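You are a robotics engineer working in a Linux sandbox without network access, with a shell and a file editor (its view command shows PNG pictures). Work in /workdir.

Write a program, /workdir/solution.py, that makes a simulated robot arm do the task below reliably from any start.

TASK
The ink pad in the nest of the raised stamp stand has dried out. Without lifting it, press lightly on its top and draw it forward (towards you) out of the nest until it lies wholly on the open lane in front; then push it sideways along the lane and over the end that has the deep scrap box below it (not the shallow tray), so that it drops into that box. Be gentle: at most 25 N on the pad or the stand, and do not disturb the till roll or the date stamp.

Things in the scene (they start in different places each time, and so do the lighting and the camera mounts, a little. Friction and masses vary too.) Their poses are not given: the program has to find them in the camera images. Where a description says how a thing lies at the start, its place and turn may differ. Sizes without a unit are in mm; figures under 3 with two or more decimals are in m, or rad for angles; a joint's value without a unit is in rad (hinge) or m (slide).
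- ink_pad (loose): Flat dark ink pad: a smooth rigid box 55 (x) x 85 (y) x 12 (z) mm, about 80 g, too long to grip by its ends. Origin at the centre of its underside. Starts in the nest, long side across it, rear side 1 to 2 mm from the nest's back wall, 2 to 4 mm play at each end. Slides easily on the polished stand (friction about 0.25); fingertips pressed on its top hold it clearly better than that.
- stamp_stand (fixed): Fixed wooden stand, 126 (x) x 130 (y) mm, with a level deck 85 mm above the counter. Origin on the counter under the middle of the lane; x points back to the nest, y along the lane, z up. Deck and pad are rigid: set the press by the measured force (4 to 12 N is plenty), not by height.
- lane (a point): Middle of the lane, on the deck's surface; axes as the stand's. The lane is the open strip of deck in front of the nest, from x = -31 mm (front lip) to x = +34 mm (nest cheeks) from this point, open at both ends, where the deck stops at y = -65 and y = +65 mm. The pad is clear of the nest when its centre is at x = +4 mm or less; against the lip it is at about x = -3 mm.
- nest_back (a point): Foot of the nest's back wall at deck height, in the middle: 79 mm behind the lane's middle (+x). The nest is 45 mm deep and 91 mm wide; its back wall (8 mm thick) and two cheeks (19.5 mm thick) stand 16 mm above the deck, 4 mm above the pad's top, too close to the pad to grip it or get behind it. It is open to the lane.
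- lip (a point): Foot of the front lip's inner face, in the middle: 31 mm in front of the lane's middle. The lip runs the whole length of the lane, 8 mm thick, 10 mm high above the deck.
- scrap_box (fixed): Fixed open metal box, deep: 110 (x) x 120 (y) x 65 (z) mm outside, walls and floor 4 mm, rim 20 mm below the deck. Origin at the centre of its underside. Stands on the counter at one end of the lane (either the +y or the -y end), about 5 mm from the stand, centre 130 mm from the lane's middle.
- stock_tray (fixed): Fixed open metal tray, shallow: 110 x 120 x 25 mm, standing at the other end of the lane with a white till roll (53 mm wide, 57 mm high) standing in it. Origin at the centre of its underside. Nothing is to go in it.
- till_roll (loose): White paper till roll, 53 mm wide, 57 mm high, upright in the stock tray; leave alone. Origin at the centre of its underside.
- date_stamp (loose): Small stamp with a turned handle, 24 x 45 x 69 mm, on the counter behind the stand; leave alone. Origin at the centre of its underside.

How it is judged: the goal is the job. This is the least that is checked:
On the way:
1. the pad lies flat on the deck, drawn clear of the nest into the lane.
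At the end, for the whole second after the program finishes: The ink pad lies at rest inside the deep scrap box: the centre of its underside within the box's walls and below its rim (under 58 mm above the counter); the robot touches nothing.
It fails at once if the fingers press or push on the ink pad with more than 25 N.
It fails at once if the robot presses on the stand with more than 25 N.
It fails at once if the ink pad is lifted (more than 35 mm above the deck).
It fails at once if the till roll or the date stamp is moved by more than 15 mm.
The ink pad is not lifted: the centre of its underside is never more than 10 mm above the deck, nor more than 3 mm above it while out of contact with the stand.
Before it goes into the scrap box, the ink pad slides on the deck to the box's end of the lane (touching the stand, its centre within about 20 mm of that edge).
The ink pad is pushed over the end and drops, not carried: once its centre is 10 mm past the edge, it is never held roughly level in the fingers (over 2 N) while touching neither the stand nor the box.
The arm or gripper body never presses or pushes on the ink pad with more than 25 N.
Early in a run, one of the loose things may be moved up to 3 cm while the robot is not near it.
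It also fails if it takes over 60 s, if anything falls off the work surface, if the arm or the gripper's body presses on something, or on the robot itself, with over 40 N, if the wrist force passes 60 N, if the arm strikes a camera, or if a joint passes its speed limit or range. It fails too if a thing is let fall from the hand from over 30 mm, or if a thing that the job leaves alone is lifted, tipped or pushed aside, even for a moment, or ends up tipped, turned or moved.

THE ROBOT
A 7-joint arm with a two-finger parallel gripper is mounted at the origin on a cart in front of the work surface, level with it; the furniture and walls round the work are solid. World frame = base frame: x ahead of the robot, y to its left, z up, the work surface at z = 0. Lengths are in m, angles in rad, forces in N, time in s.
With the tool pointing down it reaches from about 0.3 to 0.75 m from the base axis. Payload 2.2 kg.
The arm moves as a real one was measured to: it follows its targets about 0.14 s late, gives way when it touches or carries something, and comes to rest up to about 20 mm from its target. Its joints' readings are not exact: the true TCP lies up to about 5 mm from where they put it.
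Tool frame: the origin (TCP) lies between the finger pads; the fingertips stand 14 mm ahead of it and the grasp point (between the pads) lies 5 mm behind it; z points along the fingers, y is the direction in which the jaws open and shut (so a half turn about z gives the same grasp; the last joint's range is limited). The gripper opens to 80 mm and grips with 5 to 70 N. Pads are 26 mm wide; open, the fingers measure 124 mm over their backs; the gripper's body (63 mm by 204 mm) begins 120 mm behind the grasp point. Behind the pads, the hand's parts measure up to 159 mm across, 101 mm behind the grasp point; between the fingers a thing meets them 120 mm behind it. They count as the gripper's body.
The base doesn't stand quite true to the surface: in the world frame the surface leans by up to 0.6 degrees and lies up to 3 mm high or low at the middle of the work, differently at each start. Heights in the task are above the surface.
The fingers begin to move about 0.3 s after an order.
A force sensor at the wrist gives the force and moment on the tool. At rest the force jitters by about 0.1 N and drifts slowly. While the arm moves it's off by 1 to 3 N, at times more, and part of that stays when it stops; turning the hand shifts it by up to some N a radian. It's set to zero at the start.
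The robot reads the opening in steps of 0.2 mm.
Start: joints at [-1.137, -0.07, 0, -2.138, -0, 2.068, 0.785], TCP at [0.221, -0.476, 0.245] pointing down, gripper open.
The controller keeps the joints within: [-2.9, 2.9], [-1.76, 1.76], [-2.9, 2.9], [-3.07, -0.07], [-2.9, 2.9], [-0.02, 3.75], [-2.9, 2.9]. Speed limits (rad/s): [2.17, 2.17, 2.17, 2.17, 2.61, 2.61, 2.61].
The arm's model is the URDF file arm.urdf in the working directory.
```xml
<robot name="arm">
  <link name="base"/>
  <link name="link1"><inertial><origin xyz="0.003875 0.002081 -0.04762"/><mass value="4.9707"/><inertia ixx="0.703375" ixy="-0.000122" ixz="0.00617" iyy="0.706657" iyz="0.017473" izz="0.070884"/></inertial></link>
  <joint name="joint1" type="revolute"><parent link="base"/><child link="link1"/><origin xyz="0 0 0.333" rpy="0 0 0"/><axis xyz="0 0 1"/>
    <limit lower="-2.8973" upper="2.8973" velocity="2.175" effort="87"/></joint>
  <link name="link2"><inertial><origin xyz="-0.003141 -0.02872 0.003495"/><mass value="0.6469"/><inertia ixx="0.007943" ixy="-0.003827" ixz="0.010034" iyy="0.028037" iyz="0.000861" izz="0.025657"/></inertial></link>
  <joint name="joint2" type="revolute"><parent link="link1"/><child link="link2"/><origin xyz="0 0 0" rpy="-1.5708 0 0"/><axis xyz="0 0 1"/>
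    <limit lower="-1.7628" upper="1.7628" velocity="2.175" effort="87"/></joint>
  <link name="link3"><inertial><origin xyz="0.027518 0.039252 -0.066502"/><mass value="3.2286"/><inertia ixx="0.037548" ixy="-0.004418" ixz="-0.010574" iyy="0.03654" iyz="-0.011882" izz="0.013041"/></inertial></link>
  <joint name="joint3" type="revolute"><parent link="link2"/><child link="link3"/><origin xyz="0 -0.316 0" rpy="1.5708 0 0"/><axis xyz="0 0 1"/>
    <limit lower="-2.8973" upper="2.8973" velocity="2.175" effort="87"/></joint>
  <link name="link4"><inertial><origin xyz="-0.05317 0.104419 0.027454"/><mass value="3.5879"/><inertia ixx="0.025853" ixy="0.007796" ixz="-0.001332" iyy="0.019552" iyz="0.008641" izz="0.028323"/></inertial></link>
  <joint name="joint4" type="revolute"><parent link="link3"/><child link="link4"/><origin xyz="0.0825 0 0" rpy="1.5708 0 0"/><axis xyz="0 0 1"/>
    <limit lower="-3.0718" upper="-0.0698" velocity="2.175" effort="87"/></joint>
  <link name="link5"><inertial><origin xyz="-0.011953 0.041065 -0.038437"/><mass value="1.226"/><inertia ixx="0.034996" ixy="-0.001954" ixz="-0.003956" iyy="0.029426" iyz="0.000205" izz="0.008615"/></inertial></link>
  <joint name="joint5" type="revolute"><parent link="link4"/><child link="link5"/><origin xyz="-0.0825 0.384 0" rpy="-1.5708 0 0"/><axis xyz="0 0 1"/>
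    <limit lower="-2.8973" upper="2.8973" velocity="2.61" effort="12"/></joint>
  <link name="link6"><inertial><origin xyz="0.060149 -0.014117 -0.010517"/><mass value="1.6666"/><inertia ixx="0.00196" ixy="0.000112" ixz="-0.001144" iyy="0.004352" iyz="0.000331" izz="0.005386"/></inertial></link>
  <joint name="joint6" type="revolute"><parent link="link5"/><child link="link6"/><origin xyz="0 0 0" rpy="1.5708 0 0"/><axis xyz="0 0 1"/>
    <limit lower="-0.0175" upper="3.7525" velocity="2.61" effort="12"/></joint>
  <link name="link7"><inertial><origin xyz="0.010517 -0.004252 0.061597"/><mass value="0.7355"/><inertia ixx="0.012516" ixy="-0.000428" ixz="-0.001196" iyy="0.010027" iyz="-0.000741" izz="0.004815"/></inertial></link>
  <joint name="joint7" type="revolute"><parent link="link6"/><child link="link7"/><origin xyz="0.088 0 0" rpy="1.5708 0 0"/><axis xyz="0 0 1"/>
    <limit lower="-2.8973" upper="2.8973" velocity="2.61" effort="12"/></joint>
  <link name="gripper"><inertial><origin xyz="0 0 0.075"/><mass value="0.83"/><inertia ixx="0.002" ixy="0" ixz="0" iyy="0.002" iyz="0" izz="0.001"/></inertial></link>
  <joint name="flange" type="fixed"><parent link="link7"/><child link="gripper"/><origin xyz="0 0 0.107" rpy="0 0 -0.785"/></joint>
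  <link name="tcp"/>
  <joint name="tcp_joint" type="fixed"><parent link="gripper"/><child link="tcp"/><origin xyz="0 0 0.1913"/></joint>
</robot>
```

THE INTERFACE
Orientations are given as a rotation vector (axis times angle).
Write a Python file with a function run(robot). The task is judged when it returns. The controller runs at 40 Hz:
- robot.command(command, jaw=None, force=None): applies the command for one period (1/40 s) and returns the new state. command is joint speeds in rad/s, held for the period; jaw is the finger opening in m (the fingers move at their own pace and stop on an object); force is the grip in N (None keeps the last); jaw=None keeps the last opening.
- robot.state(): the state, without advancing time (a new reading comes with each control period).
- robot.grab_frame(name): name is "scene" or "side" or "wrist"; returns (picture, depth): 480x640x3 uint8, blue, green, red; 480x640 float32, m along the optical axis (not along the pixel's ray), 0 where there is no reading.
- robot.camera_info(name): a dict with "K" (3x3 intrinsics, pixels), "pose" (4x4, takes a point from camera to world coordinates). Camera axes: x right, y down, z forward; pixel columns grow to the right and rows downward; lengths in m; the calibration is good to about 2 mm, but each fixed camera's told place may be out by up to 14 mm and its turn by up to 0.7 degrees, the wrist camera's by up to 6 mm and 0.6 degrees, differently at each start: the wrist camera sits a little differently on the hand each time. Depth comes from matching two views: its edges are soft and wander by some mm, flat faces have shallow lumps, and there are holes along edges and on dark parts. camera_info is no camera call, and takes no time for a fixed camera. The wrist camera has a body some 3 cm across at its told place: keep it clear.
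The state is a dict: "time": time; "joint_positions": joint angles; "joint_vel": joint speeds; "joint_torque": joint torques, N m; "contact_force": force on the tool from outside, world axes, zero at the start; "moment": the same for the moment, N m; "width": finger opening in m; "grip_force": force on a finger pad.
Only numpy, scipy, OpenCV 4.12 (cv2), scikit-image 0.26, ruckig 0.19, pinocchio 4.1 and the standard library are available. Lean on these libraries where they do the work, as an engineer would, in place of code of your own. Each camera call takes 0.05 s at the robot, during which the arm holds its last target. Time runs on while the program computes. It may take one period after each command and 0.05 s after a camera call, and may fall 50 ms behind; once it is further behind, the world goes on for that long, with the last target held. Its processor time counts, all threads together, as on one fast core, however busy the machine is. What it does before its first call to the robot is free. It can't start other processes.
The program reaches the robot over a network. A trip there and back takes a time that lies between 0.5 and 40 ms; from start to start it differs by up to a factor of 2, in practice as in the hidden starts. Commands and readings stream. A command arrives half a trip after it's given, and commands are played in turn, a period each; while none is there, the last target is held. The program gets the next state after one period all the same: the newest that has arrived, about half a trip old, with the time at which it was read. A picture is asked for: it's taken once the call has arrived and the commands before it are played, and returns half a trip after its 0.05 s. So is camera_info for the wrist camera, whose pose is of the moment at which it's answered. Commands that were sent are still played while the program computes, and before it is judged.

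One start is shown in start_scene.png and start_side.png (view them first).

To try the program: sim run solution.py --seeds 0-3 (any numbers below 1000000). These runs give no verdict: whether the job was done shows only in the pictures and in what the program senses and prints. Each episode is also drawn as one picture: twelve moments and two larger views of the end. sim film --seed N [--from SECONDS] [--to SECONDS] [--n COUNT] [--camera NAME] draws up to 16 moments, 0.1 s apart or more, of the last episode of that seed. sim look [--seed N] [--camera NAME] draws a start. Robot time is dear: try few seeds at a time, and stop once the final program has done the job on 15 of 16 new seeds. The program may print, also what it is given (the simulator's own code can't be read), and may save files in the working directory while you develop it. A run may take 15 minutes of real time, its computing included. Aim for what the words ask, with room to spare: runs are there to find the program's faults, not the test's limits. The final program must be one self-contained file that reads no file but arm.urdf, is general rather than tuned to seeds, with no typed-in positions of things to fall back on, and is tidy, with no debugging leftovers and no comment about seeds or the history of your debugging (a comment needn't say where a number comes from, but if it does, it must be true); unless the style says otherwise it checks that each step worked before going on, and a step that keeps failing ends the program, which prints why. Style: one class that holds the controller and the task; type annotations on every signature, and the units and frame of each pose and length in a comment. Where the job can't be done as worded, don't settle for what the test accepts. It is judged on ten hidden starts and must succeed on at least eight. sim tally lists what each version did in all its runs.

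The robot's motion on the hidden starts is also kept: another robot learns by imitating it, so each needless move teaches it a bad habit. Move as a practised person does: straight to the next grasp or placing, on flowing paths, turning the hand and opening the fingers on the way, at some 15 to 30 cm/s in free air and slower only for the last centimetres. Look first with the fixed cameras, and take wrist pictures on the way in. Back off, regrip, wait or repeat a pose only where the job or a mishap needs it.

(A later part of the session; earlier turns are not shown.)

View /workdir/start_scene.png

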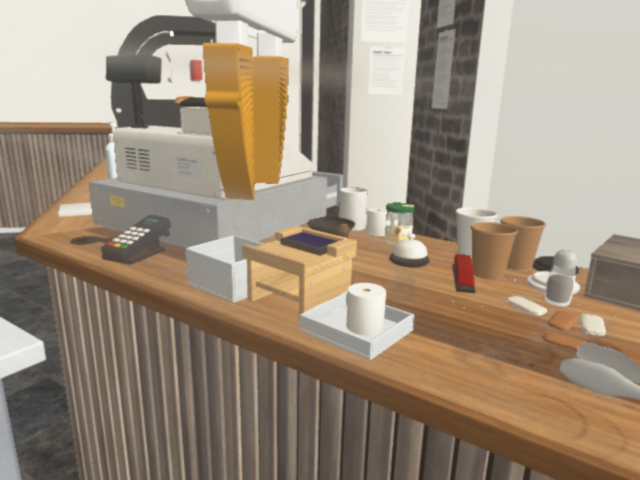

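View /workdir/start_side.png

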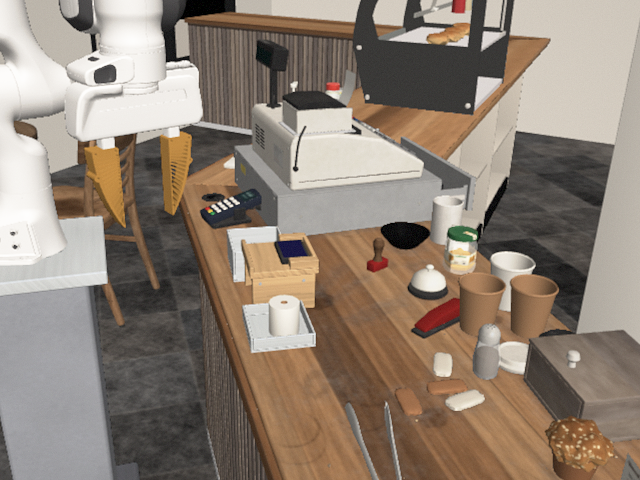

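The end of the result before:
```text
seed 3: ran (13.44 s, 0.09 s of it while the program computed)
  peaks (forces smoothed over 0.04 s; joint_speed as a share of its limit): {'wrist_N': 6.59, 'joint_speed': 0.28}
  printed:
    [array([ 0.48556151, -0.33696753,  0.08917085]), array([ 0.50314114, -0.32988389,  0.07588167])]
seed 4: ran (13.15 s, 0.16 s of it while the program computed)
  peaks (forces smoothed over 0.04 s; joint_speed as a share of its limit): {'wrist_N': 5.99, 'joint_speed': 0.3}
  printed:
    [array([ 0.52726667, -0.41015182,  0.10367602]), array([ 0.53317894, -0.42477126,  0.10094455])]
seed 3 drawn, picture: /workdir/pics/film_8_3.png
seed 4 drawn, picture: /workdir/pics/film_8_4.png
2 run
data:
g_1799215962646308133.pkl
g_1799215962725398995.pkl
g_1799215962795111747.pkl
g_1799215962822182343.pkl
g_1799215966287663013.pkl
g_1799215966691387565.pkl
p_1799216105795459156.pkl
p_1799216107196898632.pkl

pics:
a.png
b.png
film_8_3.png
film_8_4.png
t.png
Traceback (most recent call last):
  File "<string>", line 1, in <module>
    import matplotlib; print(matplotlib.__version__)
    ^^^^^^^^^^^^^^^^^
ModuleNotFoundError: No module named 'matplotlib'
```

```bash
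cd /workdir; cat > dev/v3.py <<'E'
import numpy as np, pickle, glob, cv2
np.set_printoptions(linewidth=200,suppress=True,precision=1)
def cloud(dep,info):
    K=info['K'];T=info['pose'];v,u=np.mgrid[:480,:640]
    P=np.stack([(u-K[0,2])/K[0,0]*dep,(v-K[1,2])/K[1,1]*dep,dep],-1)
    return P@T[:3,:3].T+T[:3,3]
for n,f in enumerate(sorted(glob.glob('data/p_*.pkl'))):
    d=pickle.load(open(f,'rb'));L=np.array(d['log'])
    for r in L[::5]: print('%.2f'%r[0],r[1:4]*1e3,(r[4:7]-r[1:4])*1e3,r[7:10],(r[17:24]-r[10:17])*1e3,'%.1f'%(r[24]*1e3))
    A=[]
    for (im,dep),info,s in d['pics'][1:]:
        z=cloud(dep,info)[...,2];B=cv2.applyColorMap(np.clip((z-.05)/.06*255,0,255).astype(np.uint8),cv2.COLORMAP_TURBO);B[dep==0]=0
        A.append(np.vstack([im,B]))
    cv2.imwrite('pics/w%d.png'%n,np.vstack([np.hstack(A[:3]),np.hstack(A[3:])]))
E
python3 dev/v3.py
```

View /workdir/pics/w0.png

View /workdir/pics/film_8_3.png

```text
0.28 [ 220.7 -476.3  244.4] [-0. -0.  0.] [-0.2 -0.  -0. ] [-0.   1.1 -0.   1.6  0.  -1.8 -0. ] 80.5
0.40 [ 222.1 -475.3  244. ] [-1.4 -1.   0.4] [-0.  -0.2 -0. ] [-1.8  1.7 -1.5  3.3 -0.1 -2.9  4.8] 80.5
0.53 [ 228.5 -470.8  242.3] [-6.9 -4.9  1.9] [-0.6 -0.7  0.3] [-9.4  4.  -6.3 10.1 -0.7 -7.9 24.6] 80.5
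0.65 [ 241.8 -461.5  238.8] [-15.  -10.3   4. ] [-0.8 -0.4  0.2] [-21.    7.7 -13.   20.6  -1.9 -17.9  49.3] 74.3
0.78 [ 261.9 -447.4  233.4] [-22.9 -15.6   6. ] [-1.4 -0.8 -0.7] [-31.9  10.3 -20.1  30.1  -4.  -30.1  75.2] 62.3
0.90 [ 287.5 -429.4  226.6] [-28.4 -20.3   7.6] [-0.6  0.7 -0.6] [-39.7   8.3 -25.6  32.7  -6.4 -36.1  99.3] 49.9
1.02 [ 316.5 -409.   218.8] [-31.4 -22.3   9. ] [-1.2  0.8  0. ] [-43.2  -0.9 -28.6  25.7  -8.2 -37.8 117.5] 37.3
1.15 [ 346.1 -388.3  210.9] [-31.9 -21.5  10.1] [-1.2  0.5 -0.4] [-42.  -14.8 -28.9  12.2  -8.1 -36.4 126.3] 24.9
1.27 [ 373.4 -369.1  203.6] [-29.8 -18.3  10.2] [-0.8  0.7 -0.5] [-36.5 -26.8 -26.4  -2.   -5.5 -32.4 123.9] 20.3
1.40 [ 396.  -353.3  197.6] [-25.4 -13.2   8.6] [-0.3  0.1 -0.5] [-28.1 -32.9 -21.6 -13.9  -1.  -25.1 110.5] 20.0
1.52 [ 412.1 -342.   193.3] [-20.2  -6.3   4.9] [-1.3 -0.3 -0.6] [-18.6 -33.8 -15.  -25.4   3.8 -14.2  88.4] 20.0
1.65 [ 421.1 -335.7  190.9] [-14.4   0.5   1.2] [-1.3  0.9 -0. ] [ -9.5 -29.3  -7.7 -30.4   7.2  -5.7  62.1] 20.0
1.77 [ 424.2 -333.6  190.1] [-8.6  5.1 -1. ] [-0.7  0.5 -0.2] [ -2.7 -21.3  -1.6 -26.8   8.5  -2.1  37.2] 20.0
1.90 [ 424.4 -333.4  190. ] [-5.4  6.3 -1.8] [-1.2  0.1 -0.4] [ -0.1 -15.1   1.  -21.4   8.5  -1.6  20.4] 20.0
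2.02 [ 424.4 -333.4  190. ] [-4.6  5.8 -1.6] [-1.5  0.  -0.1] [ -0.1 -13.2   1.  -18.9   8.5  -1.6  13.3] 20.0
2.15 [ 424.4 -333.4  190. ] [-4.4  5.6 -1.3] [-1.5  0.1 -0.3] [ -0.1 -13.2   1.  -18.2   8.5  -1.6  11.1] 20.0
2.27 [ 424.4 -333.4  190. ] [-4.4  5.6 -1.3] [-1.3  0.2 -0.4] [ -0.1 -13.2   1.  -18.1   8.5  -1.6  10.5] 20.0
2.40 [ 424.4 -333.4  190. ] [-4.4  5.6 -1.3] [-1.6  0.3  0. ] [ -0.1 -13.2   1.  -18.1   8.5  -1.6  10.3] 20.0
2.52 [ 424.4 -333.4  190. ] [-4.4  5.6 -1.3] [-1.4  0.2 -0.4] [ -0.1 -13.2   1.  -18.1   8.5  -1.6  10.3] 20.0
2.65 [ 424.4 -333.4  190. ] [-4.4  5.6 -1.3] [-1.3  0.2 -0.5] [ -0.1 -13.2   1.  -18.1   8.5  -1.6  10.3] 20.0
2.83 [ 425.5 -333.4  189.3] [-5.5  5.6 -0.6] [-1.5  0.2 -0.4] [ -0.9 -16.7   0.4 -20.3   9.5  -2.7   8.3] 20.0
2.95 [ 431.6 -333.4  185.3] [-11.3   5.5   3.2] [-1.9  0.3 -0.4] [ -5.2 -34.5  -2.9 -32.   15.   -8.1  -2.6] 20.0
3.08 [ 443.6 -333.4  177.6] [-19.5   5.3   9. ] [-2.9 -0.5  0.5] [-13.  -62.5  -6.4 -51.8  26.4 -13.2 -23.8] 20.0
3.20 [ 459.4 -333.4  167.5] [-25.6   6.1  13.7] [-1.9  0.1  0.1] [-19.4 -86.5  -7.6 -71.6  39.4 -13.8 -49.3] 20.0
3.33 [ 475.1 -333.4  157.4] [-27.4   6.8  14.8] [-1.4 -0.1  0.4] [-21.3 -94.1  -6.  -82.1  43.1  -9.6 -57.3] 20.0
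3.45 [ 487.1 -333.4  149.7] [-23.6   7.6  11.3] [-1.8  0.4 -0.3] [-17.7 -80.8  -3.6 -76.8  40.1  -3.5 -51.6] 20.0
3.58 [ 493.2 -333.4  145.7] [-16.    7.9   4.8] [-1.5  0.5 -0.2] [-10.3 -52.1  -2.5 -57.   33.9   1.3 -41.1] 20.0
3.70 [ 494.4 -333.4  145. ] [-8.5  7.2 -1.4] [-0.8  0.3 -0.7] [ -3.7 -22.2  -2.4 -33.1  28.4   2.8 -32.6] 20.0
3.83 [ 494.4 -333.4  145. ] [-4.9  5.8 -3.8] [-1.1 -0.1 -0.7] [ -2.2  -8.   -2.4 -19.8  26.7   2.8 -30.6] 20.0
3.95 [ 494.4 -333.4  145. ] [-3.7  5.  -3.1] [-1.   0.3 -0.2] [ -2.2  -6.4  -2.4 -16.1  26.6   2.8 -30.6] 20.0
4.08 [ 494.4 -333.4  145. ] [-3.2  4.6 -2.5] [-1.7  0.2 -0.1] [ -2.2  -6.4  -2.4 -14.6  26.6   2.8 -30.6] 20.0
4.20 [ 494.4 -333.4  145. ] [-3.1  4.5 -2.4] [-1.3 -0.  -0. ] [ -2.2  -6.4  -2.4 -14.5  26.6   2.8 -30.6] 20.0
4.33 [ 494.4 -333.4  145. ] [-3.1  4.5 -2.4] [-1.6  0.1 -0.1] [ -2.2  -6.4  -2.4 -14.5  26.6   2.8 -30.6] 20.0
4.45 [ 494.4 -333.4  145. ] [-3.1  4.5 -2.4] [-1.5  0.1 -0.1] [ -2.2  -6.4  -2.4 -14.5  26.6   2.8 -30.6] 20.0
4.63 [ 494.4 -333.4  143.5] [-3.1  4.5 -0.9] [-1.6  0.2 -0.2] [ -2.4  -8.5  -2.2 -13.2  27.3  -0.5 -31.1] 20.0
4.76 [ 494.4 -333.4  141. ] [-3.1  4.4  1.6] [-1.6  0.6 -0.2] [ -2.7 -12.   -1.7 -11.1  28.   -6.  -31.5] 20.0
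4.88 [ 494.4 -333.4  138.5] [-3.4  4.4  3.4] [-1.6  0.2  0.1] [ -3.1 -14.5  -1.3  -9.1  28.2 -11.5 -31.7] 20.0
5.01 [ 494.4 -333.4  136. ] [-3.5  4.4  4.2] [-1.5  0.1 -0.2] [ -3.4 -14.8  -0.9  -7.1  28.2 -15.3 -31.7] 20.0
5.13 [ 494.4 -333.4  133.5] [-3.2  4.2  4.2] [-1.  -0.  -0.2] [ -3.8 -13.5  -0.4  -5.2  28.1 -16.5 -31.7] 20.0
5.26 [ 494.4 -333.4  131. ] [-2.9  4.   3.9] [-1.1 -0.1 -0.1] [ -4.1 -11.7   0.1  -3.3  28.  -17.  -31.7] 20.0
5.38 [ 494.4 -333.4  128.5] [-2.5  3.8  3.8] [-1.   0.  -0.1] [ -4.5 -10.2   0.6  -1.5  27.9 -17.7 -31.7] 20.0
5.51 [ 494.4 -333.4  126. ] [-2.1  3.6  3.9] [-1.4 -0.1 -0.4] [ -4.9  -9.2   1.1   0.3  27.9 -18.6 -31.7] 20.0
5.63 [ 494.4 -333.4  123.5] [-1.7  3.4  4.1] [-1.2 -0.  -0.1] [ -5.3  -8.3   1.6   2.1  27.9 -19.5 -31.8] 20.0
5.76 [ 494.4 -333.4  121. ] [-1.4  3.2  4.3] [-1.1  0.3  0.2] [ -5.7  -7.5   2.2   3.7  27.9 -20.5 -31.8] 20.0
5.88 [ 494.4 -333.4  118.5] [-1.   3.   4.5] [-1.6  0.8 -0.3] [ -6.1  -6.7   2.7   5.4  27.9 -21.4 -31.9] 20.0
6.01 [ 494.4 -333.4  116. ] [-0.7  2.8  4.6] [-1.6  0.3 -0.4] [ -6.5  -5.8   3.3   6.9  27.8 -22.1 -31.9] 20.0
6.13 [ 494.4 -333.4  113.5] [-0.5  2.7  4.6] [-1.3  0.2  0. ] [ -7.   -5.2   3.9   7.9  27.8 -22.5 -31.9] 20.0
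6.26 [ 494.4 -333.4  111. ] [-0.4  2.7  4.6] [-1.2  0.5  0. ] [ -7.4  -4.9   4.5   8.1  27.8 -22.6 -31.9] 20.0
6.38 [ 494.4 -333.4  108.5] [-0.3  2.8  4.6] [-1.2  0.2 -0.2] [ -7.9  -4.9   5.1   8.1  27.8 -22.7 -31.9] 20.0
6.51 [ 494.4 -333.4  106. ] [-0.3  2.8  4.6] [-1.3  0.1  0.3] [ -8.3  -5.    5.7   8.1  27.8 -22.7 -31.9] 20.0
6.63 [ 494.4 -333.4  104.5] [-0.1  2.7  4.9] [-1.8  1.3  4.6] [ -8.6  -5.2   6.1   8.3  27.6 -22.6 -31.5] 20.0
6.76 [ 494.4 -333.4  104.5] [-0.   2.6  4.9] [-2.3  1.4  4.1] [ -8.6  -5.2   6.1   8.3  27.4 -22.3 -31.1] 20.0
6.88 [ 494.4 -333.4  104.5] [-0.   2.6  4.9] [-2.4  1.1  4.2] [ -8.6  -5.2   6.1   8.3  27.4 -22.3 -31. ] 20.0
7.01 [ 494.4 -333.4  104.5] [-0.   2.6  4.9] [-2.4  1.   4. ] [ -8.6  -5.2   6.1   8.3  27.4 -22.3 -31. ] 20.0
7.13 [ 494.4 -333.4  104.5] [-0.   2.6  4.9] [-2.5  1.1  4.2] [ -8.6  -5.2   6.1   8.3  27.4 -22.3 -31. ] 20.0
7.26 [ 494.4 -333.4  104.5] [-0.   2.6  4.9] [-2.3  1.   4.1] [ -8.6  -5.2   6.1   8.3  27.4 -22.3 -31. ] 20.0
7.38 [ 494.4 -333.4  104.5] [-0.   2.6  4.9] [-2.5  1.2  4.3] [ -8.6  -5.2   6.1   8.3  27.4 -22.3 -31. ] 20.0
7.56 [ 489.4 -333.4  104.5] [5.  2.6 4.9] [-2.5  1.1  4.3] [ -3.5   5.8   6.6  24.7  24.3 -28.  -24.4] 20.0
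7.68 [ 484.4 -333.4  104.5] [9.9 2.6 4.7] [-2.6  1.7  6.9] [  1.5  16.8   7.   40.1  21.2 -32.5 -17.8] 20.0
7.81 [ 479.4 -333.4  104.5] [14.7  2.6  4.7] [-1.2  1.5  6.1] [  6.5  25.6   7.4  52.5  18.  -34.1 -11. ] 20.0
7.93 [ 474.4 -333.4  104.5] [19.1  2.4  4.7] [0.2 1.1 5.9] [ 11.4  31.5   7.1  59.5  14.8 -29.8  -4.1] 20.0
8.06 [ 469.4 -333.4  104.5] [21.3  1.4  4.6] [0.5 0.6 5.5] [ 13.9  34.9   6.2  63.3  11.5 -26.    2.9] 20.0
8.18 [ 464.4 -333.4  104.5] [21.6  0.1  4.6] [ 0.2 -0.2  5.3] [ 13.8  36.3   5.7  64.7   8.2 -24.7  10.1] 20.0
8.31 [ 459.4 -333.4  104.5] [21.3 -0.8  4.5] [-0.1  0.5  5.6] [ 13.1  36.7   5.8  64.7   4.8 -24.2  17.2] 20.0
8.43 [ 454.4 -333.4  104.5] [21.2 -1.1  4.4] [0.4 0.3 5.5] [ 13.   36.6   6.5  64.3   1.5 -23.9  22.1] 20.0
8.56 [ 449.4 -333.4  104.5] [21.  -1.3  4.4] [0.7 0.8 5. ] [ 13.2  36.5   6.8  63.7  -1.9 -23.7  24.8] 20.0
8.68 [ 444.4 -333.4  104.5] [20.8 -1.6  4.3] [0.3 0.9 5.5] [ 13.3  36.4   7.   63.1  -5.3 -23.6  26.9] 20.0
8.81 [ 444.4 -333.4  104.5] [15.9 -1.9  4.3] [-0.1  0.1  4.9] [  9.   26.6   6.1  49.2  -5.3 -19.5  22. ] 20.0
8.93 [ 444.4 -333.4  104.5] [13.2 -2.   4.2] [-0.1  0.2  4.9] [  6.9  21.2   5.4  41.6  -5.3 -17.4  20. ] 20.0
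9.06 [ 444.4 -333.4  104.5] [12.6 -2.   4.2] [-0.2  0.2  4.8] [  6.7  19.8   5.1  39.4  -5.3 -16.3  19.8] 20.0
9.18 [ 444.4 -333.4  104.5] [12.6 -2.   4.2] [-0.1  0.1  4.7] [  6.7  19.7   5.1  39.4  -5.3 -16.2  19.8] 20.0
9.31 [ 444.4 -333.4  104.5] [12.6 -2.   4.2] [-0.3  0.3  4.9] [  6.7  19.7   5.1  39.4  -5.3 -16.2  19.8] 20.0
9.43 [ 444.4 -333.4  104.5] [12.6 -2.   4.2] [-0.2  0.4  5. ] [  6.7  19.7   5.1  39.4  -5.3 -16.1  19.8] 20.0
9.61 [ 444.4 -333.4  105. ] [12.6 -2.   3.7] [-0.3  0.2  5. ] [  6.8  20.6   5.   39.1  -5.7 -15.   20. ] 20.0
9.73 [ 444.4 -333.4  110.8] [12.7 -2.  -1.9] [-0.2  0.3  3.3] [ 7.7 30.6  3.8 35.8 -9.6 -1.7 22.6] 20.0
9.86 [ 444.4 -333.4  121.8] [ 12.3  -2.1 -12.4] [-1.4  0.2 -0.4] [  8.7  47.9   1.8  27.7 -16.7  23.5  26.6] 19.3
9.98 [ 444.4 -333.4  131.4] [ 10.3  -2.4 -19. ] [-1.3 -0.3 -1.2] [  8.2  56.6   0.4  20.4 -22.6  36.2  28.3] 9.2
10.11 [ 444.4 -333.4  134.5] [  8.2  -3.1 -14.9] [-1.5  0.5 -0.5] [  7.1  45.9  -0.   18.1 -24.4  28.   27.4] 0.8
10.23 [ 444.4 -333.4  134.5] [ 7.3 -3.6 -8.1] [-1.4 -0.5  0.1] [  7.   31.7  -0.   18.1 -24.4  16.9  26.7] 0.5
10.36 [ 444.4 -333.4  134.5] [ 7.  -3.8 -5.4] [-1.4 -0.2  0. ] [  7.   26.2  -0.   18.1 -24.4  13.   26.5] 0.5
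10.48 [ 444.4 -333.4  134.5] [ 6.9 -3.7 -5.4] [-1.8  0.1 -0.4] [  7.   26.   -0.   17.9 -24.4  12.6  26.5] 0.5
10.61 [ 444.4 -333.4  134.5] [ 6.8 -3.7 -5.4] [-1.3  0.2 -0.3] [  7.   26.   -0.   17.9 -24.4  12.4  26.5] 0.5
10.79 [ 444.4 -332.5  134.5] [ 6.8 -4.7 -5.4] [-1.7  0.4 -0.4] [  6.3  27.6  -0.6  20.  -24.7  11.8  25.3] 0.5
10.92 [ 444.4 -325.1  134.5] [  6.5 -11.8  -5.8] [-1.6 -0.3 -0.1] [  1.   39.4  -5.6  35.2 -27.3   7.3  16.2] 0.5
11.04 [ 444.4 -310.4  134.5] [  5.5 -22.9  -7.4] [-1.7 -0.7 -0.1] [ -9.9  60.2 -12.3  59.5 -31.3  -1.1  -1.9] 0.5
11.17 [ 444.4 -293.1  134.5] [  5.5 -28.3  -8.8] [-1.6 -0.3 -0.8] [-19.4  75.2 -13.5  75.6 -30.8 -10.1 -23.5] 0.5
11.29 [ 444.4 -279.6  134.5] [  6.  -24.2  -8.8] [-1.9  0.2 -0.7] [-18.3  73.9 -10.4  73.8 -28.5 -16.6 -29. ] 0.5
11.42 [ 444.4 -273.9  134.5] [  5.8 -13.5  -7.4] [-0.9  0.7 -0.2] [ -9.   57.8  -3.8  56.7 -25.9 -19.  -18.6] 0.5
11.54 [ 444.4 -273.4  134.5] [ 4.4 -5.  -5.7] [-1.5  0.9  0.1] [ -0.9  39.5   0.8  37.8 -23.6 -17.7  -9.2] 0.5
11.67 [ 444.4 -273.4  134.5] [ 2.6 -3.4 -4.8] [-1.2  0.6 -0.3] [  0.1  30.8   1.1  29.  -22.8 -16.4  -8.2] 0.5
11.79 [ 444.4 -273.4  134.5] [ 2.3 -3.2 -5. ] [-1.4  0.1 -0.2] [  0.1  29.9   1.1  27.3 -22.6 -15.3  -8.2] 0.5
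11.92 [ 444.4 -273.4  134.5] [ 2.2 -3.2 -5.1] [-1.3  0.  -0.3] [  0.1  29.9   1.1  26.9 -22.5 -14.9  -8.2] 0.5
12.04 [ 444.4 -273.4  134.5] [ 2.3 -3.2 -5.1] [-1.6  0.1 -0.4] [  0.1  29.9   1.1  26.9 -22.5 -14.9  -8.2] 0.5
0.33 [ 220.7 -476.3  244.4] [-0. -0.  0.] [ 0.1 -0.3  0.1] [-0.   1.1 -0.   1.6  0.  -1.8  0. ] 80.5
0.46 [ 222.4 -475.9  244. ] [-1.7 -0.4  0.4] [-0.1 -0.2 -0.4] [-1.8 -0.3 -1.5  1.  -0.1 -2.6  4.9] 80.5
0.58 [ 229.9 -474.   242.3] [-8.3 -1.8  2.1] [-0.4 -0.3 -0. ] [-9.3 -6.3 -6.2 -1.6 -0.6 -6.2 24.8] 80.5
0.71 [ 245.4 -470.2  238.8] [-18.2  -2.8   4.7] [-1.1 -0.2 -0.1] [-20.2 -18.3 -12.8  -8.2  -1.2 -13.2  49.9] 74.3
0.83 [ 269.1 -464.4  233.4] [-28.7  -2.7   7. ] [-0.2 -0.5  0.5] [-29.4 -35.2 -19.8 -21.8  -1.2 -19.1  76.4] 62.3
0.96 [ 299.3 -457.   226.6] [-36.9  -2.    8. ] [ 0.1 -0.7 -1.4] [-34.6 -55.4 -25.6 -44.1   0.8 -15.9 101.1] 49.9
1.08 [ 333.4 -448.6  218.8] [-41.7  -0.5   8.6] [0.8 0.2 1.5] [-35.2 -74.  -29.  -67.1   6.3 -10.2 119. ] 37.3
1.21 [ 368.2 -440.1  210.9] [-42.4   1.3   9. ] [ 0.9 -1.5 -0.1] [-32.1 -86.9 -30.  -84.7  16.4  -3.9 125.9] 24.9
1.33 [ 400.4 -432.2  203.6] [-39.1   3.9   8.6] [ 2.6 -1.1  0.5] [-26.8 -91.3 -28.2 -94.7  29.7   2.5 120.2] 20.3
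1.46 [ 426.9 -425.7  197.6] [-33.2   6.1   6.9] [ 3.9 -0.8 -1.1] [-20.3 -85.8 -23.8 -94.6  35.8   7.6 105.3] 20.0
1.58 [ 445.8 -421.   193.3] [-25.2   7.7   4.2] [ 3.5 -1.6 -0.5] [-13.2 -70.8 -17.6 -83.6  34.5  10.6  83.8] 20.0
1.71 [ 456.4 -418.4  190.9] [-15.6   8.6   0.9] [ 3.3 -1.3 -0.4] [ -6.3 -49.4 -10.8 -64.5  29.9  12.9  58. ] 20.0
1.83 [ 460.  -417.5  190.1] [-6.9  8.5 -2. ] [ 4.3 -0.9 -0.4] [ -0.8 -27.7  -5.1 -43.3  24.7  13.9  33. ] 20.0
1.96 [ 460.2 -417.5  190. ] [-2.   7.3 -3.5] [ 3.3 -1.2 -0.1] [  1.3 -13.9  -2.4 -28.6  21.5  13.9  16.2] 20.0
2.08 [ 460.2 -417.5  190. ] [-0.8  6.1 -3.3] [ 3.3 -1.3 -0.1] [  1.2 -10.5  -2.4 -23.7  20.6  13.9   9.3] 20.0
2.21 [ 460.2 -417.5  190. ] [-0.5  5.6 -2.7] [ 3.  -1.1  0.2] [  1.2 -10.5  -2.4 -22.4  20.3  13.9   7.1] 20.0
2.33 [ 460.2 -417.5  190. ] [-0.4  5.5 -2.5] [ 2.9 -1.  -0. ] [  1.3 -10.5  -2.4 -22.1  20.2  13.9   6.5] 20.0
2.46 [ 460.2 -417.5  190. ] [-0.4  5.5 -2.5] [ 2.9 -1.3  0.1] [  1.2 -10.5  -2.3 -22.1  20.2  13.9   6.3] 20.0
2.58 [ 460.2 -417.5  190. ] [-0.4  5.5 -2.5] [ 3.2 -0.9  0. ] [  1.3 -10.5  -2.3 -22.1  20.1  13.9   6.3] 20.0
2.71 [ 460.2 -417.5  190. ] [-0.4  5.5 -2.5] [ 3.  -1.1  0. ] [  1.3 -10.5  -2.4 -22.1  20.1  13.9   6.3] 20.0
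2.89 [ 461.3 -417.5  189.3] [-1.5  5.5 -1.8] [ 3.  -1.1  0.2] [  0.1 -13.8  -2.6 -24.7  21.   13.4   4.5] 20.0
3.02 [ 467.5 -417.5  185.3] [-7.6  5.4  2. ] [ 2.5 -1.  -0. ] [ -6.4 -31.1  -3.7 -38.9  25.1  10.8  -4.9] 20.0
3.14 [ 479.5 -417.5  177.6] [-16.8   5.7   8.1] [ 2.4 -1.   0.7] [-16.5 -58.7  -4.6 -62.3  31.7   6.7 -23. ] 20.0
3.27 [ 495.2 -417.5  167.5] [-24.4   7.1  13.1] [ 3.1 -1.3  0.3] [-24.  -82.6  -4.6 -84.5  38.    3.1 -44.1] 20.0
3.39 [ 511.  -417.5  157.4] [-26.8   8.6  14.2] [ 3.9 -1.   0.2] [-25.4 -91.   -3.7 -96.   39.2   3.1 -50.1] 20.0
3.52 [ 523.  -417.5  149.7] [-23.    9.6  10.8] [ 2.8 -1.   0.6] [-20.  -79.6  -3.  -90.5  36.1   6.5 -44.8] 20.0
3.64 [ 529.1 -417.5  145.7] [-15.3   9.9   4.1] [ 3.8 -0.1 -1.3] [-11.  -52.9  -2.7 -68.4  31.    8.1 -35.9] 20.0
3.77 [ 530.2 -417.5  145. ] [-7.4  9.  -2.1] [ 3.9 -0.9 -0.7] [ -3.3 -24.5  -2.6 -41.5  26.8   8.3 -28.8] 20.0
3.89 [ 530.2 -417.5  145. ] [-3.7  7.2 -4.3] [ 3.3 -1.6 -0.6] [ -1.5 -10.6  -2.6 -26.3  25.5   8.3 -27.4] 20.0
4.02 [ 530.2 -417.5  145. ] [-2.5  6.  -3.4] [ 3.6 -1.2 -0.2] [ -1.5  -8.8  -2.6 -21.7  25.4   8.3 -27.4] 20.0
4.14 [ 530.2 -417.5  145. ] [-1.8  5.4 -2.5] [ 3.2 -1.5  0.1] [ -1.5  -8.8  -2.6 -19.7  25.4   8.3 -27.4] 20.0
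4.27 [ 530.2 -417.5  145. ] [-1.7  5.3 -2.3] [ 3.3 -1.2 -0.1] [ -1.5  -8.8  -2.6 -19.3  25.4   8.3 -27.4] 20.0
4.39 [ 530.2 -417.5  145. ] [-1.7  5.3 -2.3] [ 3.2 -1.4 -0.2] [ -1.5  -8.8  -2.6 -19.3  25.4   8.3 -27.4] 20.0
4.52 [ 530.2 -417.5  145. ] [-1.7  5.3 -2.3] [ 3.  -1.3  0. ] [ -1.5  -8.8  -2.6 -19.3  25.4   8.3 -27.4] 20.0
4.69 [ 530.2 -417.5  143.5] [-1.7  5.3 -0.8] [ 3.4 -1.3 -0.1] [ -1.6 -10.5  -2.4 -17.9  25.8   5.2 -27.7] 20.0
4.82 [ 530.2 -417.5  141. ] [-1.8  5.3  1.6] [ 3.4 -1.4  0.1] [ -1.8 -13.3  -1.9 -15.7  26.4   0.2 -28.2] 20.0
4.94 [ 530.2 -417.5  138.5] [-2.   5.4  3.1] [ 3.2 -1.3  0.2] [ -2.1 -14.7  -1.5 -13.5  26.6  -4.8 -28.4] 20.0
5.07 [ 530.2 -417.5  136. ] [-2.5  5.7  3.5] [ 2.9 -0.7 -0.4] [ -2.3 -14.4  -1.  -11.4  26.5  -9.8 -28.4] 20.0
5.19 [ 530.2 -417.5  133.5] [-2.7  5.8  3.4] [ 3.3 -1.2 -0.1] [ -2.6 -13.1  -0.6  -9.3  26.4 -12.8 -28.4] 20.0
5.32 [ 530.2 -417.5  131. ] [-2.4  5.7  3.3] [ 3.3 -1.4  0.3] [ -2.8 -11.7  -0.1  -7.3  26.3 -13.9 -28.4] 20.0
5.44 [ 530.2 -417.5  128.5] [-2.1  5.4  3.3] [ 2.9 -1.2 -0.1] [ -3.1 -10.4   0.4  -5.3  26.2 -14.7 -28.5] 20.0
5.57 [ 530.2 -417.5  126. ] [-1.8  5.2  3.4] [ 3.4 -1.   0.1] [ -3.4  -9.3   0.9  -3.4  26.2 -15.6 -28.5] 20.0
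5.69 [ 530.2 -417.5  123.5] [-1.4  5.   3.5] [ 3.5 -1.5 -0.1] [ -3.7  -8.4   1.3  -1.5  26.1 -16.5 -28.6] 20.0
5.82 [ 530.2 -417.5  121. ] [-1.1  4.8  3.7] [ 3.1 -1.6  0.3] [ -4.   -7.5   1.8   0.3  26.1 -17.4 -28.6] 20.0
5.94 [ 530.2 -417.5  118.5] [-0.8  4.6  3.8] [ 3.1 -1.2  0.1] [ -4.3  -6.5   2.4   2.   26.  -18.2 -28.7] 20.0
6.07 [ 530.2 -417.5  116. ] [-0.5  4.4  3.9] [ 3.4 -1.3 -0.3] [ -4.6  -5.6   2.9   3.7  26.  -19.  -28.7] 20.0
6.19 [ 530.2 -417.5  113.5] [-0.1  4.3  4. ] [ 2.9 -1.3 -0.1] [ -4.9  -4.7   3.4   5.4  25.9 -19.7 -28.8] 20.0
6.32 [ 530.2 -417.5  111.5] [0.1 4.1 4.5] [ 2.1 -0.6  4.4] [ -5.1  -4.6   3.8   6.6  25.8 -20.8 -28.5] 20.0
6.44 [ 530.2 -417.5  111.5] [0.2 4.  4.6] [ 2.3 -0.7  4. ] [ -5.1  -4.6   3.8   6.6  25.7 -20.1 -28.3] 20.0
6.57 [ 530.2 -417.5  111.5] [0.2 4.  4.6] [ 2.3 -0.6  4. ] [ -5.1  -4.6   3.8   6.6  25.7 -20.1 -28.2] 20.0
6.69 [ 530.2 -417.5  111.5] [0.2 3.9 4.6] [ 2.5 -0.6  3.9] [ -5.1  -4.6   3.8   6.6  25.7 -20.1 -28.2] 20.0
6.82 [ 530.2 -417.5  111.5] [0.2 3.9 4.6] [ 2.4 -0.7  3.7] [ -5.1  -4.6   3.8   6.6  25.7 -20.1 -28.2] 20.0
6.94 [ 530.2 -417.5  111.5] [0.2 4.  4.6] [ 2.3 -0.6  4.1] [ -5.1  -4.6   3.8   6.6  25.7 -20.1 -28.2] 20.0
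7.07 [ 530.2 -417.5  111.5] [0.2 4.  4.6] [ 2.2 -0.7  4.1] [ -5.1  -4.6   3.8   6.6  25.7 -20.1 -28.2] 20.0
7.24 [ 526.2 -417.5  111.5] [4.2 4.  4.6] [ 2.5 -0.7  4. ] [ -0.4   4.8   3.9  21.9  24.1 -26.1 -24. ] 20.0
7.37 [ 521.2 -417.5  111.5] [9.2 3.9 4.4] [ 2.7 -0.1  5.3] [  5.6  16.5   3.8  40.2  22.  -32.8 -18.7] 20.0
7.49 [ 516.2 -417.5  111.5] [14.   3.8  4.4] [3.5 0.1 5.3] [ 11.1  26.6   3.9  55.9  19.8 -37.  -13.2] 20.0
7.62 [ 511.2 -417.5  111.5] [18.2  3.   4.3] [ 4.5 -0.3  5.4] [ 14.8  33.2   4.1  64.9  17.6 -34.   -7.7] 20.0
7.74 [ 506.2 -417.5  111.5] [20.8  1.7  4.3] [ 5.7 -0.2  4.9] [ 16.1  37.    4.3  69.6  15.4 -29.8  -2. ] 20.0
7.87 [ 501.2 -417.5  111.5] [22.3  1.1  4.3] [6.1 0.1 5.4] [ 17.3  38.9   4.6  71.7  13.2 -27.6   3.7] 20.0
7.99 [ 496.2 -417.5  111.5] [22.6  1.1  4.3] [5.1 0.7 5. ] [ 18.   39.2   4.9  71.9  10.9 -27.6   9.6] 20.0
8.12 [ 491.2 -417.5  111.5] [22.4  1.   4.3] [ 5.1 -0.1  4.9] [ 18.   38.6   5.3  70.9   8.6 -28.   15.6] 20.0
8.24 [ 486.2 -417.5  111.5] [21.9  0.7  4.3] [ 5.2 -0.   5.2] [ 17.5  37.9   5.8  69.8   6.3 -28.2  20.2] 20.0
8.37 [ 481.2 -417.5  111.5] [21.4  0.3  4.3] [4.8 0.2 5. ] [ 16.8  37.4   6.3  68.8   3.9 -28.2  22.1] 20.0
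8.49 [ 480.2 -417.5  111.5] [17.2 -0.1  4.4] [4.3 0.2 5.1] [ 11.8  28.9   6.4  55.6   3.4 -23.6  18.7] 20.0
8.62 [ 480.2 -417.5  111.5] [14.1 -0.2  4.4] [ 4.7 -0.7  4.9] [  8.4  22.4   6.4  45.6   3.4 -20.4  16.5] 20.0
8.74 [ 480.2 -417.5  111.5] [13.5 -0.   4.4] [ 4.7 -1.   4.6] [  7.8  20.4   6.4  42.2   3.4 -18.2  16.3] 20.0
8.87 [ 480.2 -417.5  111.5] [13.6 -0.   4.4] [ 4.6 -0.8  4.9] [  7.8  20.3   6.4  42.    3.4 -17.9  16.3] 20.0
8.99 [ 480.2 -417.5  111.5] [13.5 -0.   4.4] [ 4.5 -0.8  5. ] [  7.8  20.3   6.4  42.    3.4 -17.9  16.3] 20.0
9.12 [ 480.2 -417.5  111.5] [13.6 -0.   4.4] [ 4.6 -1.2  5.2] [  7.8  20.3   6.4  42.    3.4 -17.9  16.3] 20.0
9.29 [ 480.2 -417.5  111.7] [13.6 -0.   4.2] [ 4.5 -0.9  5.1] [  7.8  20.5   6.3  41.9   3.3 -17.6  16.3] 20.0
9.42 [ 480.2 -417.5  116.1] [13.6 -0.1 -0.1] [ 4.5 -0.7  3.6] [ 8.5 26.6  5.4 39.1  1.4 -8.6 17.5] 20.0
9.54 [ 480.2 -417.5  126.5] [ 13.3  -0.3 -10. ] [ 3.3 -1.1  0.7] [ 9.5 40.   3.2 31.5 -3.  12.7 19.9] 20.0
9.67 [ 480.2 -417.5  136.9] [ 11.8  -1.5 -18.1] [ 3.6 -1.3 -0.2] [ 8.7 49.3  0.9 23.1 -7.3 30.3 20.5] 11.6
9.79 [ 480.2 -417.5  141.3] [  9.5  -2.4 -15.7] [ 3.3 -1.9  0.1] [ 7.  42.7  0.1 19.4 -9.  27.2 19.5] 1.5
9.92 [ 480.2 -417.5  141.5] [ 8.4 -2.8 -8.5] [ 3.1 -1.5  0.5] [ 6.6 29.6  0.1 19.3 -9.1 16.4 19. ] 0.5
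10.04 [ 480.2 -417.5  141.5] [ 8.1 -2.9 -5.1] [ 2.6 -1.3  0.2] [ 6.6 23.5  0.1 19.3 -9.1 11.9 18.9] 0.5
10.17 [ 480.2 -417.5  141.5] [ 7.9 -2.8 -5. ] [ 3.2 -1.2 -0.1] [ 6.6 23.2  0.1 19.2 -9.1 11.4 18.9] 0.5
10.29 [ 480.2 -417.5  141.5] [ 7.9 -2.8 -5. ] [ 2.8 -1.1  0. ] [ 6.6 23.2  0.1 19.2 -9.1 11.1 18.9] 0.5
10.47 [ 480.2 -417.   141.5] [ 7.8 -3.2 -5. ] [ 2.9 -1.1  0. ] [ 6.4 24.  -0.1 20.4 -9.2 10.7 18.4] 0.5
10.60 [ 480.2 -411.3  141.5] [ 7.7 -8.8 -5.3] [ 3.3 -1.5 -0. ] [  3.   34.7  -2.9  36.2 -10.3   5.   11.9] 0.5
10.72 [ 480.2 -397.8  141.5] [  6.6 -19.7  -6.8] [ 2.6 -2.4 -0.4] [ -4.9  57.3  -7.9  67.  -13.1  -7.8  -3.5] 0.5
10.85 [ 480.2 -380.5  141.5] [  5.6 -27.2  -8.3] [ 3.1 -1.6 -0.4] [-13.8  76.2  -8.6  91.8 -17.  -23.  -23.5] 0.5
10.97 [ 480.2 -365.8  141.5] [  5.7 -25.9  -8.4] [ 3.8 -1.1 -0. ] [-14.7  78.3  -6.2  94.5 -20.6 -30.8 -30.6] 0.5
11.10 [ 480.2 -358.4  141.5] [  6.4 -16.8  -7.3] [ 3.2 -0.2 -0.2] [ -7.4  63.2  -1.8  74.5 -22.6 -27.8 -21.6] 0.5
11.22 [ 480.2 -357.5  141.5] [ 5.3 -7.2 -5.7] [ 3.2 -0.5  0.3] [  0.7  42.5   1.5  48.1 -22.8 -21.8 -11. ] 0.5
11.35 [ 480.2 -357.5  141.5] [ 3.3 -4.2 -4.8] [ 2.7 -1.5 -0.3] [  2.4  30.9   1.8  34.  -22.5 -18.5  -8.9] 0.5
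11.47 [ 480.2 -357.5  141.5] [ 2.7 -3.7 -4.8] [ 3.5 -1.1 -0. ] [  2.4  28.7   1.8  30.6 -22.4 -17.1  -8.9] 0.5
11.60 [ 480.2 -357.5  141.5] [ 2.6 -3.5 -5.1] [ 3.4 -1.2 -0.1] [  2.4  28.7   1.8  29.8 -22.4 -16.3  -8.9] 0.5
11.72 [ 480.2 -357.5  141.5] [ 2.6 -3.5 -5.1] [ 3.4 -1.3 -0.1] [  2.4  28.7   1.8  29.7 -22.4 -16.2  -8.9] 0.5
```

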